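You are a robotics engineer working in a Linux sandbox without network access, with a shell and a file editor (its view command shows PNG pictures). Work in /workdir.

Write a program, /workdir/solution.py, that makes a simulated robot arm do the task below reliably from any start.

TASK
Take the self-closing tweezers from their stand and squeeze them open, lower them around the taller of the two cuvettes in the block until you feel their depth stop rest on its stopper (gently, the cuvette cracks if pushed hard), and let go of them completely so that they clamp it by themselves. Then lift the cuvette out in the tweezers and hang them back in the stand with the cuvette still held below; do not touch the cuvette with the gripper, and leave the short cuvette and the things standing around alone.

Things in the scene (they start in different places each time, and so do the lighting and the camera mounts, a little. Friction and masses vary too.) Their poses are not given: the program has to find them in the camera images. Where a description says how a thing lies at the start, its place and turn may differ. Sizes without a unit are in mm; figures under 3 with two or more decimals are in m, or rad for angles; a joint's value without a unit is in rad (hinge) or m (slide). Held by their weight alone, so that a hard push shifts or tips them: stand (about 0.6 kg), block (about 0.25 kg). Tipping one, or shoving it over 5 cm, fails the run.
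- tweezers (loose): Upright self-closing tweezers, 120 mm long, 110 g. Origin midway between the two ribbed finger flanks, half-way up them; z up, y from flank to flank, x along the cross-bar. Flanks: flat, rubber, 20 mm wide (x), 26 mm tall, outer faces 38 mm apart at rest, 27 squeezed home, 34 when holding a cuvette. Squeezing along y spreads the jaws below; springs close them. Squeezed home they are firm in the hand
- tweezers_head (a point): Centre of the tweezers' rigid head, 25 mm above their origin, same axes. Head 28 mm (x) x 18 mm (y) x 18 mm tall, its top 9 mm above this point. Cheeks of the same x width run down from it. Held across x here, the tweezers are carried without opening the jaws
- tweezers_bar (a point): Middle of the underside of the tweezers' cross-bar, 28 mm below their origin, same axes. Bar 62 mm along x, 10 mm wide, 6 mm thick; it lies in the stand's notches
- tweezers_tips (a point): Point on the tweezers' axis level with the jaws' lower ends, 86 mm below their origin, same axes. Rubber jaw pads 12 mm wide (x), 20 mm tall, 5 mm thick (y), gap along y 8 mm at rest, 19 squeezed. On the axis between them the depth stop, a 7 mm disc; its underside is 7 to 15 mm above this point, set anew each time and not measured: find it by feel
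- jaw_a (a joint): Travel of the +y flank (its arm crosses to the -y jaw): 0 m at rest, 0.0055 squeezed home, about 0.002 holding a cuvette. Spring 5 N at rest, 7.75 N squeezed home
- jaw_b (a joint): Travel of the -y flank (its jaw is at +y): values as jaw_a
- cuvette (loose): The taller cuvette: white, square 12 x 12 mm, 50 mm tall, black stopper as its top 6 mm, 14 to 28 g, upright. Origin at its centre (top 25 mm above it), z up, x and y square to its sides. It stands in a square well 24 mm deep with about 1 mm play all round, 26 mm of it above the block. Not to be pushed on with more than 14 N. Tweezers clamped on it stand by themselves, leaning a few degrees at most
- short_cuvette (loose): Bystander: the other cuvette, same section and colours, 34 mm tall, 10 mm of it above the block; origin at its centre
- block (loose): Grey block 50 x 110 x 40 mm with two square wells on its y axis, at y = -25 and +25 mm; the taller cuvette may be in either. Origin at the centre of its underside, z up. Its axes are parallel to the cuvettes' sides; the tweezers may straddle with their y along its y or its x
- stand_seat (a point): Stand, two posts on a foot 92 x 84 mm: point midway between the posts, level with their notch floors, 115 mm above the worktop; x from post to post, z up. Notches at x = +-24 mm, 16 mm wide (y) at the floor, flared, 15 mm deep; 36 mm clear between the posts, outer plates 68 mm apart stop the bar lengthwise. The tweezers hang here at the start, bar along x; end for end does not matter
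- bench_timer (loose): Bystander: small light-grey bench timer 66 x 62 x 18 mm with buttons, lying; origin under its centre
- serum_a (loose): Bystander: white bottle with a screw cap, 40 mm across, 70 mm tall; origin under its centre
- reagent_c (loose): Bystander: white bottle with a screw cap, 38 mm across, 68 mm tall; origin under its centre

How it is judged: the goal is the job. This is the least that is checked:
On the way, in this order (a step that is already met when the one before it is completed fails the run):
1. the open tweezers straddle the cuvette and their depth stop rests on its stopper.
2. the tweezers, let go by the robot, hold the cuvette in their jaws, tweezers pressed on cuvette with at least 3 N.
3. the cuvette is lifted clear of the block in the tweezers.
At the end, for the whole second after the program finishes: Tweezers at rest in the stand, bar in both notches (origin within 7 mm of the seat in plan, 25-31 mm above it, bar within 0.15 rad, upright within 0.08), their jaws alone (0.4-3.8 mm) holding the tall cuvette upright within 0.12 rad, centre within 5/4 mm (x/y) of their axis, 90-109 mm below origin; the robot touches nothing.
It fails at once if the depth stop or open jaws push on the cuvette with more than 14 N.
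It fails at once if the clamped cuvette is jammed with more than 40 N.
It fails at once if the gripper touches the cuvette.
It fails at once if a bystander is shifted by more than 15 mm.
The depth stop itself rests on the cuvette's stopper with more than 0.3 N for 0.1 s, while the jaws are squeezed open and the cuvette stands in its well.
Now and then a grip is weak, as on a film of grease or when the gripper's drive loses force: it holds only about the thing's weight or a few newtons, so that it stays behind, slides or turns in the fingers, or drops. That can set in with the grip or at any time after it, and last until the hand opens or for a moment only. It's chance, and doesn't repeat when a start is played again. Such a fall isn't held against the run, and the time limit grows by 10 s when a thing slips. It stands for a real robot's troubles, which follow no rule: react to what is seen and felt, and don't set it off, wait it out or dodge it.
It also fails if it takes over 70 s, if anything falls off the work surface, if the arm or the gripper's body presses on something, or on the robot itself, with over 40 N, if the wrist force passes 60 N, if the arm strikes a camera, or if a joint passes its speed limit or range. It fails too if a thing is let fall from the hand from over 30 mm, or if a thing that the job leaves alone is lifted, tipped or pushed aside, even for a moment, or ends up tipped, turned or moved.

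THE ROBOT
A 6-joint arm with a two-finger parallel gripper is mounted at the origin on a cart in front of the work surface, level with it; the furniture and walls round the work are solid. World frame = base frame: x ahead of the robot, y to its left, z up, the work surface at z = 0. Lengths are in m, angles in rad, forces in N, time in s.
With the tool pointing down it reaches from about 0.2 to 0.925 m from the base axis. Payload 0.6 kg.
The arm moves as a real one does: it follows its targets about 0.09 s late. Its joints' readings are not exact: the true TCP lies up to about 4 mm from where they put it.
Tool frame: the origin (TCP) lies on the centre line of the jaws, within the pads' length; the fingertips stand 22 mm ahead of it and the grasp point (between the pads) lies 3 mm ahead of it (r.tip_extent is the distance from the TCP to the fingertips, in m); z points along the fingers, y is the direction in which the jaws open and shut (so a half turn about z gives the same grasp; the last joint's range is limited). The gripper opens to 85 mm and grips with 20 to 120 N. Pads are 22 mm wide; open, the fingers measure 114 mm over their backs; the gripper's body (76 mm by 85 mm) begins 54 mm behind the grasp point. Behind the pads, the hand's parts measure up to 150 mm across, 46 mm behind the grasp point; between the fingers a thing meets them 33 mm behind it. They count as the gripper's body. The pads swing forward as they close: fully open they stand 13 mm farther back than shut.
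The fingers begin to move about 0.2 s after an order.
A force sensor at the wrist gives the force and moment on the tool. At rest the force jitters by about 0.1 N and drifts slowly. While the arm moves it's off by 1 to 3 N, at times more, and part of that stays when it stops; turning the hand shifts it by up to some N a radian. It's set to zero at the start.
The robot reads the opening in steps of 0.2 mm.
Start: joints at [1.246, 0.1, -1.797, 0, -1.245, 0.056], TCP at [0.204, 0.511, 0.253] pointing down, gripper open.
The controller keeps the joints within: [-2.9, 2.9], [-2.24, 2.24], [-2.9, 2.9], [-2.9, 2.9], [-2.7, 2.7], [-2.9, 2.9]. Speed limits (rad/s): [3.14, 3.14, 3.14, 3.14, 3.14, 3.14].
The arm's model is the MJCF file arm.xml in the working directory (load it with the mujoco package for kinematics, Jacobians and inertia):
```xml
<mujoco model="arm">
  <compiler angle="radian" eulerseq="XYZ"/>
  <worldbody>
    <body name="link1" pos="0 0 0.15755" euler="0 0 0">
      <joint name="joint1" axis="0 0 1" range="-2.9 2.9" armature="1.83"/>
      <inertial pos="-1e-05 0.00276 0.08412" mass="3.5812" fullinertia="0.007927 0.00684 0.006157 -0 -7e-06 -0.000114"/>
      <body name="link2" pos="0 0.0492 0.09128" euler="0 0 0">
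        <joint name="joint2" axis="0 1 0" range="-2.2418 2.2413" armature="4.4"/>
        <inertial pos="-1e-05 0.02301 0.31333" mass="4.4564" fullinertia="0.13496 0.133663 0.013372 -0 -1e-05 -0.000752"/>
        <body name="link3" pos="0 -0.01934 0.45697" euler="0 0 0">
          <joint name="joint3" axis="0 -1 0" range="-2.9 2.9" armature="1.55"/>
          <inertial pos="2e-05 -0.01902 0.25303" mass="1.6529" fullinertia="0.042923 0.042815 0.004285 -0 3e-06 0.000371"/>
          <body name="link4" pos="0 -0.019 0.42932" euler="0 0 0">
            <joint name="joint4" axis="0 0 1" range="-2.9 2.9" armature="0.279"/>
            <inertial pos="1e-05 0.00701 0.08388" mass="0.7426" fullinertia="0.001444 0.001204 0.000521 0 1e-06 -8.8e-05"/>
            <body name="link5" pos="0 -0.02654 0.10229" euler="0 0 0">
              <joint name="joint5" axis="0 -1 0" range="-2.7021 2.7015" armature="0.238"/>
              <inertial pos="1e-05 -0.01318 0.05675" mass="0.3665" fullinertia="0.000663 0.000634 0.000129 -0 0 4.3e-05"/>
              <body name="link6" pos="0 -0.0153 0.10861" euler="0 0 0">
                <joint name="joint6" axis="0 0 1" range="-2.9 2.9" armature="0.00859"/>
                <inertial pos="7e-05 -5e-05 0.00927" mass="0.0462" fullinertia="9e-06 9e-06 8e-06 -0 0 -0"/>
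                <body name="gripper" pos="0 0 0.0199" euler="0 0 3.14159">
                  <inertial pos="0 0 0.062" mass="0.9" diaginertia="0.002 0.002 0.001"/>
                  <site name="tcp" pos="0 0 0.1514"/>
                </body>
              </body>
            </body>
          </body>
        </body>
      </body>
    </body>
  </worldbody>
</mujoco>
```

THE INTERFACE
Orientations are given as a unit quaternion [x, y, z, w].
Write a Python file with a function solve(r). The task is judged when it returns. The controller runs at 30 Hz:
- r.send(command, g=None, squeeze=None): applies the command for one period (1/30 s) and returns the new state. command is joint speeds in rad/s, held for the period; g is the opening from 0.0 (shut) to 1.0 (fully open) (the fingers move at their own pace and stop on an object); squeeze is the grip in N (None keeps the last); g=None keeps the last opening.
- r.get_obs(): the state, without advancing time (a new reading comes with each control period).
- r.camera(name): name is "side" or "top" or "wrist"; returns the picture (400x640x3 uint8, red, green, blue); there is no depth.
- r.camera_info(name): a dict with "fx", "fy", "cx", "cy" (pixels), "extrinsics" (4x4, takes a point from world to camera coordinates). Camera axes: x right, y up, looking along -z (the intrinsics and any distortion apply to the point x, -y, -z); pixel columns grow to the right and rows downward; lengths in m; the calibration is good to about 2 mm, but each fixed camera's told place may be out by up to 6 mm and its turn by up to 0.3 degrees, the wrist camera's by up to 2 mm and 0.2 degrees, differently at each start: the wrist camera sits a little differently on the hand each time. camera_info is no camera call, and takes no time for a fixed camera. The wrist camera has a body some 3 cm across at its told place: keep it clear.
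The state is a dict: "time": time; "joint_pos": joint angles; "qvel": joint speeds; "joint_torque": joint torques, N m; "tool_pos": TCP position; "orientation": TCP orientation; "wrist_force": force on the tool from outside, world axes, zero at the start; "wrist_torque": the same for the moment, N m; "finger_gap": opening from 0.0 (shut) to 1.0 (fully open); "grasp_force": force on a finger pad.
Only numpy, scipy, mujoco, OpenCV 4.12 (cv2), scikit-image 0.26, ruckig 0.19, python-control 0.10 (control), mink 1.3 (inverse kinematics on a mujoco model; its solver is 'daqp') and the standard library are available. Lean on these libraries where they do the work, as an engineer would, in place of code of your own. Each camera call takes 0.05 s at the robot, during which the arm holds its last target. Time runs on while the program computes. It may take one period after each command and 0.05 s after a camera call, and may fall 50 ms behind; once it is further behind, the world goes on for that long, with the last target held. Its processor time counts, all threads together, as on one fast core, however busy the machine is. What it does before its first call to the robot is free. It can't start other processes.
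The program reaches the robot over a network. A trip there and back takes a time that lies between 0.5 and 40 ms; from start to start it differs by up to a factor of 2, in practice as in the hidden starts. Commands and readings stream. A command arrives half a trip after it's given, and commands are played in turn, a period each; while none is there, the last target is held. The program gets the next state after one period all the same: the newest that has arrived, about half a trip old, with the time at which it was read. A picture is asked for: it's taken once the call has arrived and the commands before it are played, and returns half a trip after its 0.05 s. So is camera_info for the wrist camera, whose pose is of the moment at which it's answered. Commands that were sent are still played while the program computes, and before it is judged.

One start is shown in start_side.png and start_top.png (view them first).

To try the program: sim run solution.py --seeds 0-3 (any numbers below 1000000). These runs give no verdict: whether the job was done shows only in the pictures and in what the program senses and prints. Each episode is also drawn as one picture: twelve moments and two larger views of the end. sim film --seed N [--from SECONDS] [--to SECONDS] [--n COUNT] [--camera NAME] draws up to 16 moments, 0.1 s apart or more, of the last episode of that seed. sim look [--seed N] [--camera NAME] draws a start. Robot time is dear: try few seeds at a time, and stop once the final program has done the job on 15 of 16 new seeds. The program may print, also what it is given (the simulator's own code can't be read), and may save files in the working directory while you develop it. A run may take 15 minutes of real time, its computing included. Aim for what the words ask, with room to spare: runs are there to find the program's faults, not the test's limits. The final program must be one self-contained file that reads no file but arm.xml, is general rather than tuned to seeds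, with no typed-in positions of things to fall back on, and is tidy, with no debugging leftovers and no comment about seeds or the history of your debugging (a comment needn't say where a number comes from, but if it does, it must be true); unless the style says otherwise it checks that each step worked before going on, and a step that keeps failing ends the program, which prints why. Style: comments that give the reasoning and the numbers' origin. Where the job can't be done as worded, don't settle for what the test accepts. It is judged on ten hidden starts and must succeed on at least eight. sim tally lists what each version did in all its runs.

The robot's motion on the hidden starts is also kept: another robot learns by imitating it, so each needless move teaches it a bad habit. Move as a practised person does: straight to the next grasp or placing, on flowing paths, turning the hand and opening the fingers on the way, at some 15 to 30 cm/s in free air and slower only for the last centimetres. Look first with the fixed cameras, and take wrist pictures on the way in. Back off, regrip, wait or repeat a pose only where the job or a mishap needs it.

View /workdir/start_side.png

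View /workdir/start_top.png

```bash
cd /workdir; ls -la; cat arm.xml; sim --help; sim run --help; sim look --help; sim film --help; nproc
```

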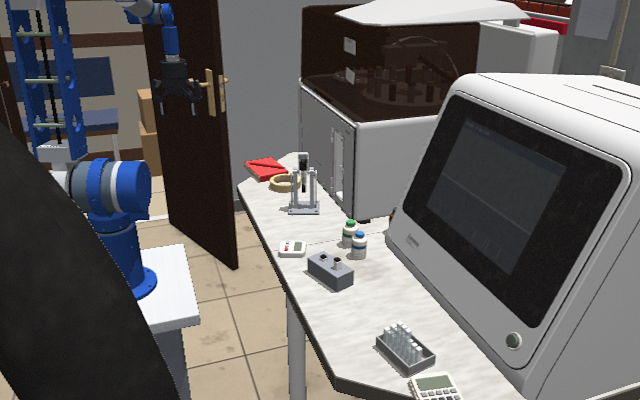

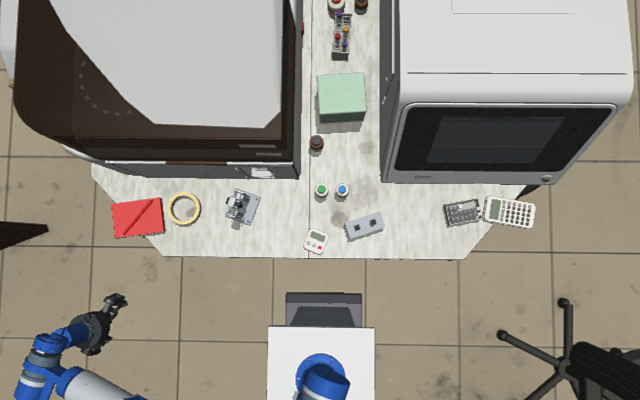

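```text
total 764
drwxr-xr-x  3 agent agent   4096 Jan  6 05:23 .
drwxr-xr-x 23 root  root    4096 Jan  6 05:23 ..
-rw-r--r--  1 agent agent   2065 Jan  1  1970 arm.xml
drwxr-xr-x  2 agent agent   4096 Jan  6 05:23 pics
-rw-r--r--  1 agent agent 401221 Jan  1  1970 start_side.png
-rw-r--r--  1 agent agent 364483 Jan  1  1970 start_top.png
<mujoco model="arm">
  <compiler angle="radian" eulerseq="XYZ"/>
  <worldbody>
    <body name="link1" pos="0 0 0.15755" euler="0 0 0">
      <joint name="joint1" axis="0 0 1" range="-2.9 2.9" armature="1.83"/>
      <inertial pos="-1e-05 0.00276 0.08412" mass="3.5812" fullinertia="0.007927 0.00684 0.006157 -0 -7e-06 -0.000114"/>
      <body name="link2" pos="0 0.0492 0.09128" euler="0 0 0">
        <joint name="joint2" axis="0 1 0" range="-2.2418 2.2413" armature="4.4"/>
        <inertial pos="-1e-05 0.02301 0.31333" mass="4.4564" fullinertia="0.13496 0.133663 0.013372 -0 -1e-05 -0.000752"/>
        <body name="link3" pos="0 -0.01934 0.45697" euler="0 0 0">
          <joint name="joint3" axis="0 -1 0" range="-2.9 2.9" armature="1.55"/>
          <inertial pos="2e-05 -0.01902 0.25303" mass="1.6529" fullinertia="0.042923 0.042815 0.004285 -0 3e-06 0.000371"/>
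          <body name="link4" pos="0 -0.019 0.42932" euler="0 0 0">
            <joint name="joint4" axis="0 0 1" range="-2.9 2.9" armature="0.279"/>
            <inertial pos="1e-05 0.00701 0.08388" mass="0.7426" fullinertia="0.001444 0.001204 0.000521 0 1e-06 -8.8e-05"/>
            <body name="link5" pos="0 -0.02654 0.10229" euler="0 0 0">
              <joint name="joint5" axis="0 -1 0" range="-2.7021 2.7015" armature="0.238"/>
              <inertial pos="1e-05 -0.01318 0.05675" mass="0.3665" fullinertia="0.000663 0.000634 0.000129 -0 0 4.3e-05"/>
              <body name="link6" pos="0 -0.0153 0.10861" euler="0 0 0">
                <joint name="joint6" axis="0 0 1" range="-2.9 2.9" armature="0.00859"/>
                <inertial pos="7e-05 -5e-05 0.00927" mass="0.0462" fullinertia="9e-06 9e-06 8e-06 -0 0 -0"/>
                <body name="gripper" pos="0 0 0.0199" euler="0 0 3.14159">
                  <inertial pos="0 0 0.062" mass="0.9" diaginertia="0.002 0.002 0.001"/>
                  <site name="tcp" pos="0 0 0.1514"/>
                </body>
              </body>
            </body>
          </body>
        </body>
      </body>
    </body>
  </worldbody>
</mujoco>usage: sim [-h] {run,look,film,tally} ...

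positional arguments:
  {run,look,film,tally}

options:
  -h, --help            show this help message and exit
usage: sim run [-h] [--seeds SEEDS] [--film] program

positional arguments:
  program

options:
  -h, --help     show this help message and exit
  --seeds SEEDS
  --film
usage: sim look [-h] [--seed SEED] [--camera CAMERA]

options:
  -h, --help       show this help message and exit
  --seed SEED
  --camera CAMERA
usage: sim film [-h] [--seed SEED] [--from START] [--to STOP] [--n N]
                [--camera CAMERA]

options:
  -h, --help       show this help message and exit
  --seed SEED
  --from START
  --to STOP
  --n N
  --camera CAMERA
4
```

```bash
cd /workdir; for s in 0 1 2 3 4 5; do sim look --seed $s; done; sim look --seed 0 --camera wrist; ls -la pics; sim tally
```

```text
picture: /workdir/pics/look_1.png
picture: /workdir/pics/look_2.png
picture: /workdir/pics/look_3.png
picture: /workdir/pics/look_4.png
picture: /workdir/pics/look_5.png
picture: /workdir/pics/look_6.png
picture: /workdir/pics/look_7.png
total 2700
drwxr-xr-x 2 agent agent   4096 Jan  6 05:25 .
drwxr-xr-x 3 agent agent   4096 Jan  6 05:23 ..
-rw-r--r-- 1 agent agent 397935 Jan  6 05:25 look_1.png
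-rw-r--r-- 1 agent agent 401569 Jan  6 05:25 look_2.png
-rw-r--r-- 1 agent agent 398973 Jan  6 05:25 look_3.png
-rw-r--r-- 1 agent agent 399886 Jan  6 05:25 look_4.png
-rw-r--r-- 1 agent agent 391817 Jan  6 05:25 look_5.png
-rw-r--r-- 1 agent agent 407174 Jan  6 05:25 look_6.png
-rw-r--r-- 1 agent agent 343606 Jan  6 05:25 look_7.png
no runs yet
```

```bash
cd /workdir; cat > /tmp/cap0.py <<'E'
import numpy as np, cv2, pickle, os, time
def solve(r):
    d={}
    for n in ['side','top','wrist']:
        d[n]=r.camera(n); d[n+'_i']=r.camera_info(n)
    d['obs']=r.get_obs()
    k=len([f for f in os.listdir('.') if f.startswith('start_') and f.endswith('.pkl')])
    pickle.dump(d,open('start_%d_%d.pkl'%(k,int(time.time()*1000)%100000),'wb'))
    np.set_printoptions(precision=4,suppress=True)
    for k,v in d.items():
        if k.endswith('_i') or k=='obs': print(k,v)
    print(r.tip_extent, dir(r))
E
cp /tmp/cap0.py cap0.py; sim run cap0.py --seeds 0; ls; python -c "
import cv2,numpy as np
im=[cv2.imread(f'pics/look_{i}.png') for i in range(1,8)]
print([i.shape for i in im])
cv2.imwrite('/tmp/m.png',np.vstack([np.hstack(im[0:2]),np.hstack(im[2:4]),np.hstack(im[4:6])]))"
```

View /tmp/m.png

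View /workdir/pics/look_7.png

```text
seed 0: ran (1.46 s)
  peaks (forces smoothed over 0.04 s; joint_speed as a share of its limit): {'wrist_N': 0.02, 'joint_speed': 0.0}
  printed:
    side_i {'fx': 534.0551862543596, 'fy': 534.0551862543596, 'cx': 330.12972924243263, 'cy': 198.67027928605273, 'extrinsics': array([[ 0.9281, -0.3717, -0.0213, -0.4799],
           [ 0.181 ,  0.4006,  0.8982, -0.199 ],
           [-0.3254, -0.8375,  0.439 , -1.2034],
           [ 0.    ,  0.    ,  0.    ,  1.    ]])}
    top_i {'fx': 477.7213376612467, 'fy': 477.7213376612467, 'cx': 316.8226822746872, 'cy': 205.59750121009904, 'extrinsics': array([[ 0.0027, -1.    ,  0.0017,  0.0154],
           [ 0.9958,  0.0028,  0.0919, -0.5424],
           [-0.0919,  0.0015,  0.9958, -1.3859],
           [ 0.    ,  0.    ,  0.    ,  1.    ]])}
    wrist_i {'fx': 430.6433354752081, 'fy': 430.6433354752081, 'cx': 315.3634528211733, 'cy': 204.52371650190787, 'extrinsics': array([[ 0.9285, -0.3714, -0.0003,  0.0206],
           [ 0.3517,  0.8797, -0.3201, -0.4791],
           [ 0.1192,  0.2971,  0.9474, -0.5557],
           [ 0.    ,  0.    ,  0.    ,  1.    ]])}
    obs {'time': 0.1583, 'joint_pos': array([ 1.2464,  0.0998, -1.7971,  0.0001, -1.2447,  0.0564]), 'qvel': array([ 0.0007, -0.0001,  0.0013,  0.0014, -0.002 , -0.0021]), 'joint_torque': array([  0.0008, -19.1147,  14.797 ,  -0.4453,   0.0271,   0.0074]), 'tool_pos': array([0.2044, 0.5106, 0.2533]), 'orientation': array([ 0.8282,  0.5605, -0.    , -0.    ]), 'wrist_force': array([-0.0608,  0.0496, -0.0933]), 'wrist_torque': array([0.0004, 0.0056, 0.0006]), 'grasp_force': 0.0, 'finger_gap': 0.9991686182669789}
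    0.022 ['Unreachable', '__class__', '__delattr__', '__dict__', '__dir__', '__doc__', '__eq__', '__format__', '__ge__', '__getattribute__', '__getstate__', '__gt__', '__hash__', '__init__', '__init_subclass__', '__le__', '__lt__', '__module__', '__ne__', '__new__', '__reduce__', '__reduce_ex__', '__repr__', '__setattr__', '__sizeof__', '__str__', '__subclasshook__', '__weakref__', 'camera', 'camera_info', 'get_obs', 'send', 'tip_extent']
1 run
arm.xml
cap0.py
pics
start_0_65224.pkl
start_side.png
start_top.png
[(400, 640, 3), (400, 640, 3), (400, 640, 3), (400, 640, 3), (400, 640, 3), (400, 640, 3), (400, 640, 3)]
```

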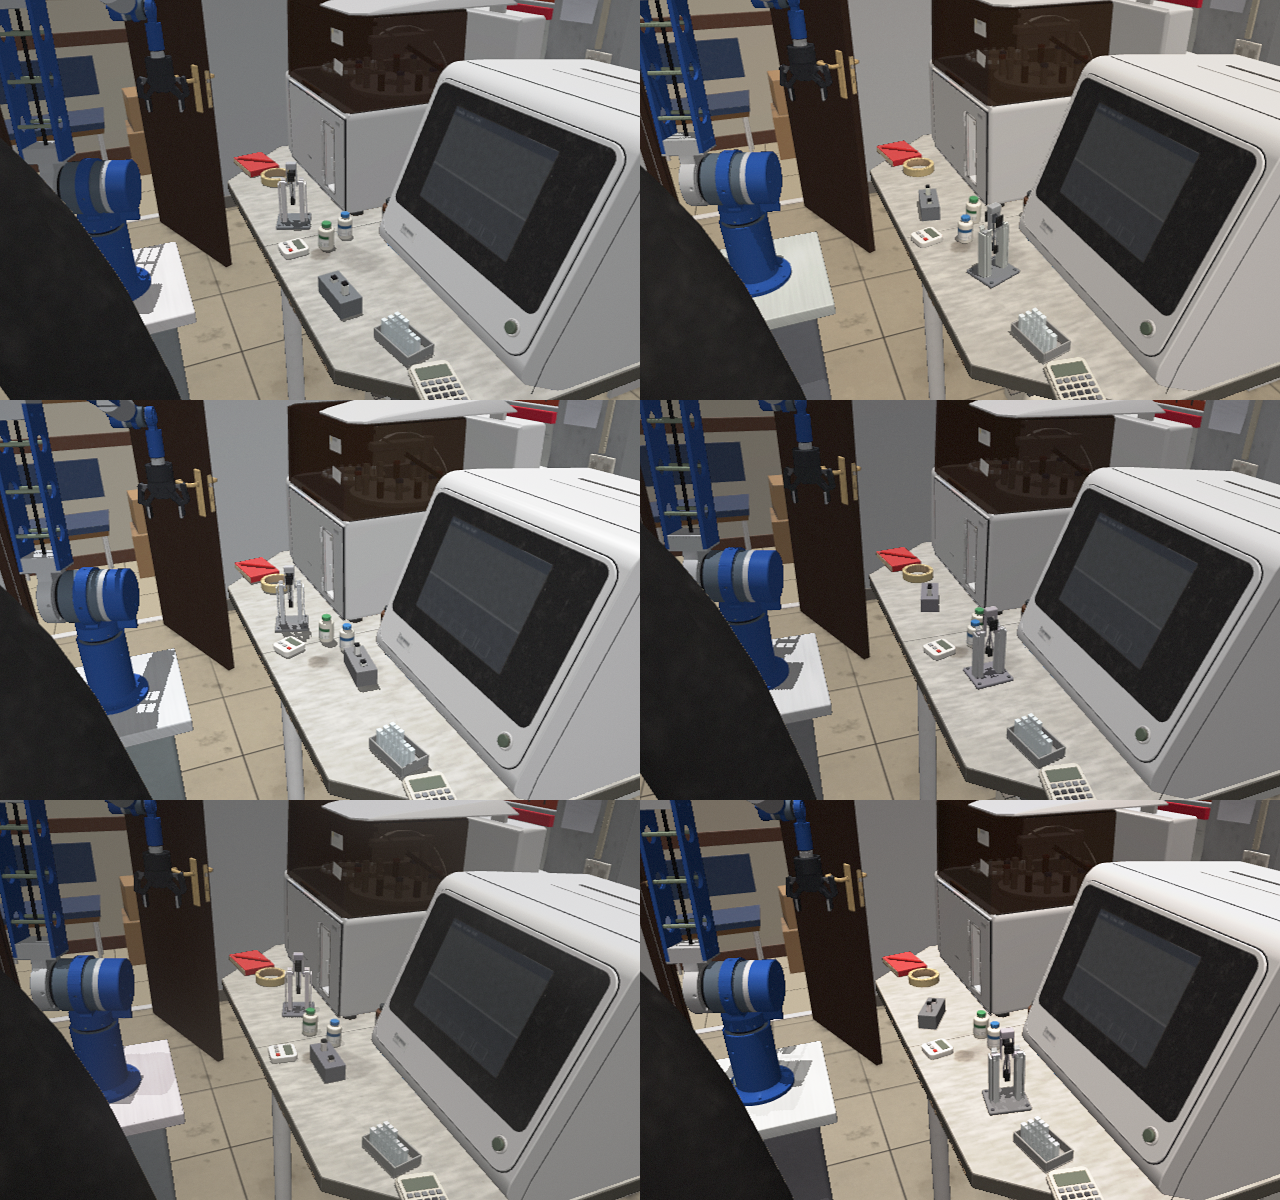

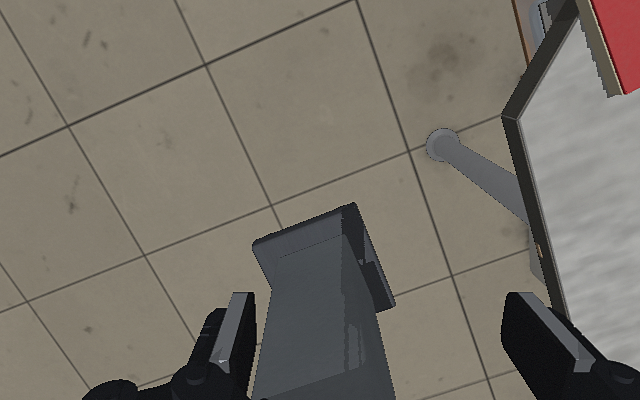

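```bash
cd /workdir; mkdir -p data; mv start_0*.pkl data/s0.pkl; for s in $(seq 0 15); do sim look --seed $s --camera top; done >/dev/null; python -c "
import cv2,numpy as np,pickle
from scipy.spatial.transform import Rotation as R
np.set_printoptions(precision=4,suppress=True)
d=pickle.load(open('data/s0.pkl','rb'))
for n in ['side','top','wrist']: print(n,np.linalg.inv(d[n+'_i']['extrinsics']))
T=np.eye(4);T[:3,:3]=R.from_quat(d['obs']['orientation']).as_matrix();T[:3,3]=d['obs']['tool_pos']
print(T)
print(np.linalg.inv(T)@np.linalg.inv(d['wrist_i']['extrinsics']))
im=[cv2.resize(cv2.imread(f'pics/look_{i}.png')[150:280,170:470],None,fx=2,fy=2,interpolation=cv2.INTER_CUBIC) for i in range(8,24)]
cv2.imwrite('/tmp/m.png',np.vstack([np.hstack(im[i:i+3]) for i in range(0,15,3)]))"
```

View /tmp/m.png

```text
side [[ 0.9281  0.181  -0.3254  0.0899]
 [-0.3717  0.4006 -0.8375 -1.1064]
 [-0.0213  0.8982  0.439   0.6969]
 [ 0.      0.      0.      1.    ]]
top [[ 0.0027  0.9958 -0.0919  0.4128]
 [-1.      0.0028  0.0015  0.019 ]
 [ 0.0017  0.0919  0.9958  1.4298]
 [ 0.      0.      0.      1.    ]]
wrist [[ 0.9285  0.3517  0.1192  0.2156]
 [-0.3714  0.8797  0.2971  0.5942]
 [-0.0003 -0.3201  0.9474  0.3731]
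 [ 0.      0.      0.      1.    ]]
[[ 0.3717  0.9283 -0.0001  0.2044]
 [ 0.9283 -0.3717  0.      0.5106]
 [-0.     -0.0001 -1.      0.2533]
 [ 0.      0.      0.      1.    ]]
[[ 0.0004  0.9474  0.3201  0.0818]
 [ 1.     -0.0004  0.0001 -0.0206]
 [ 0.0002  0.3201 -0.9474 -0.1198]
 [ 0.      0.      0.      1.    ]]
```

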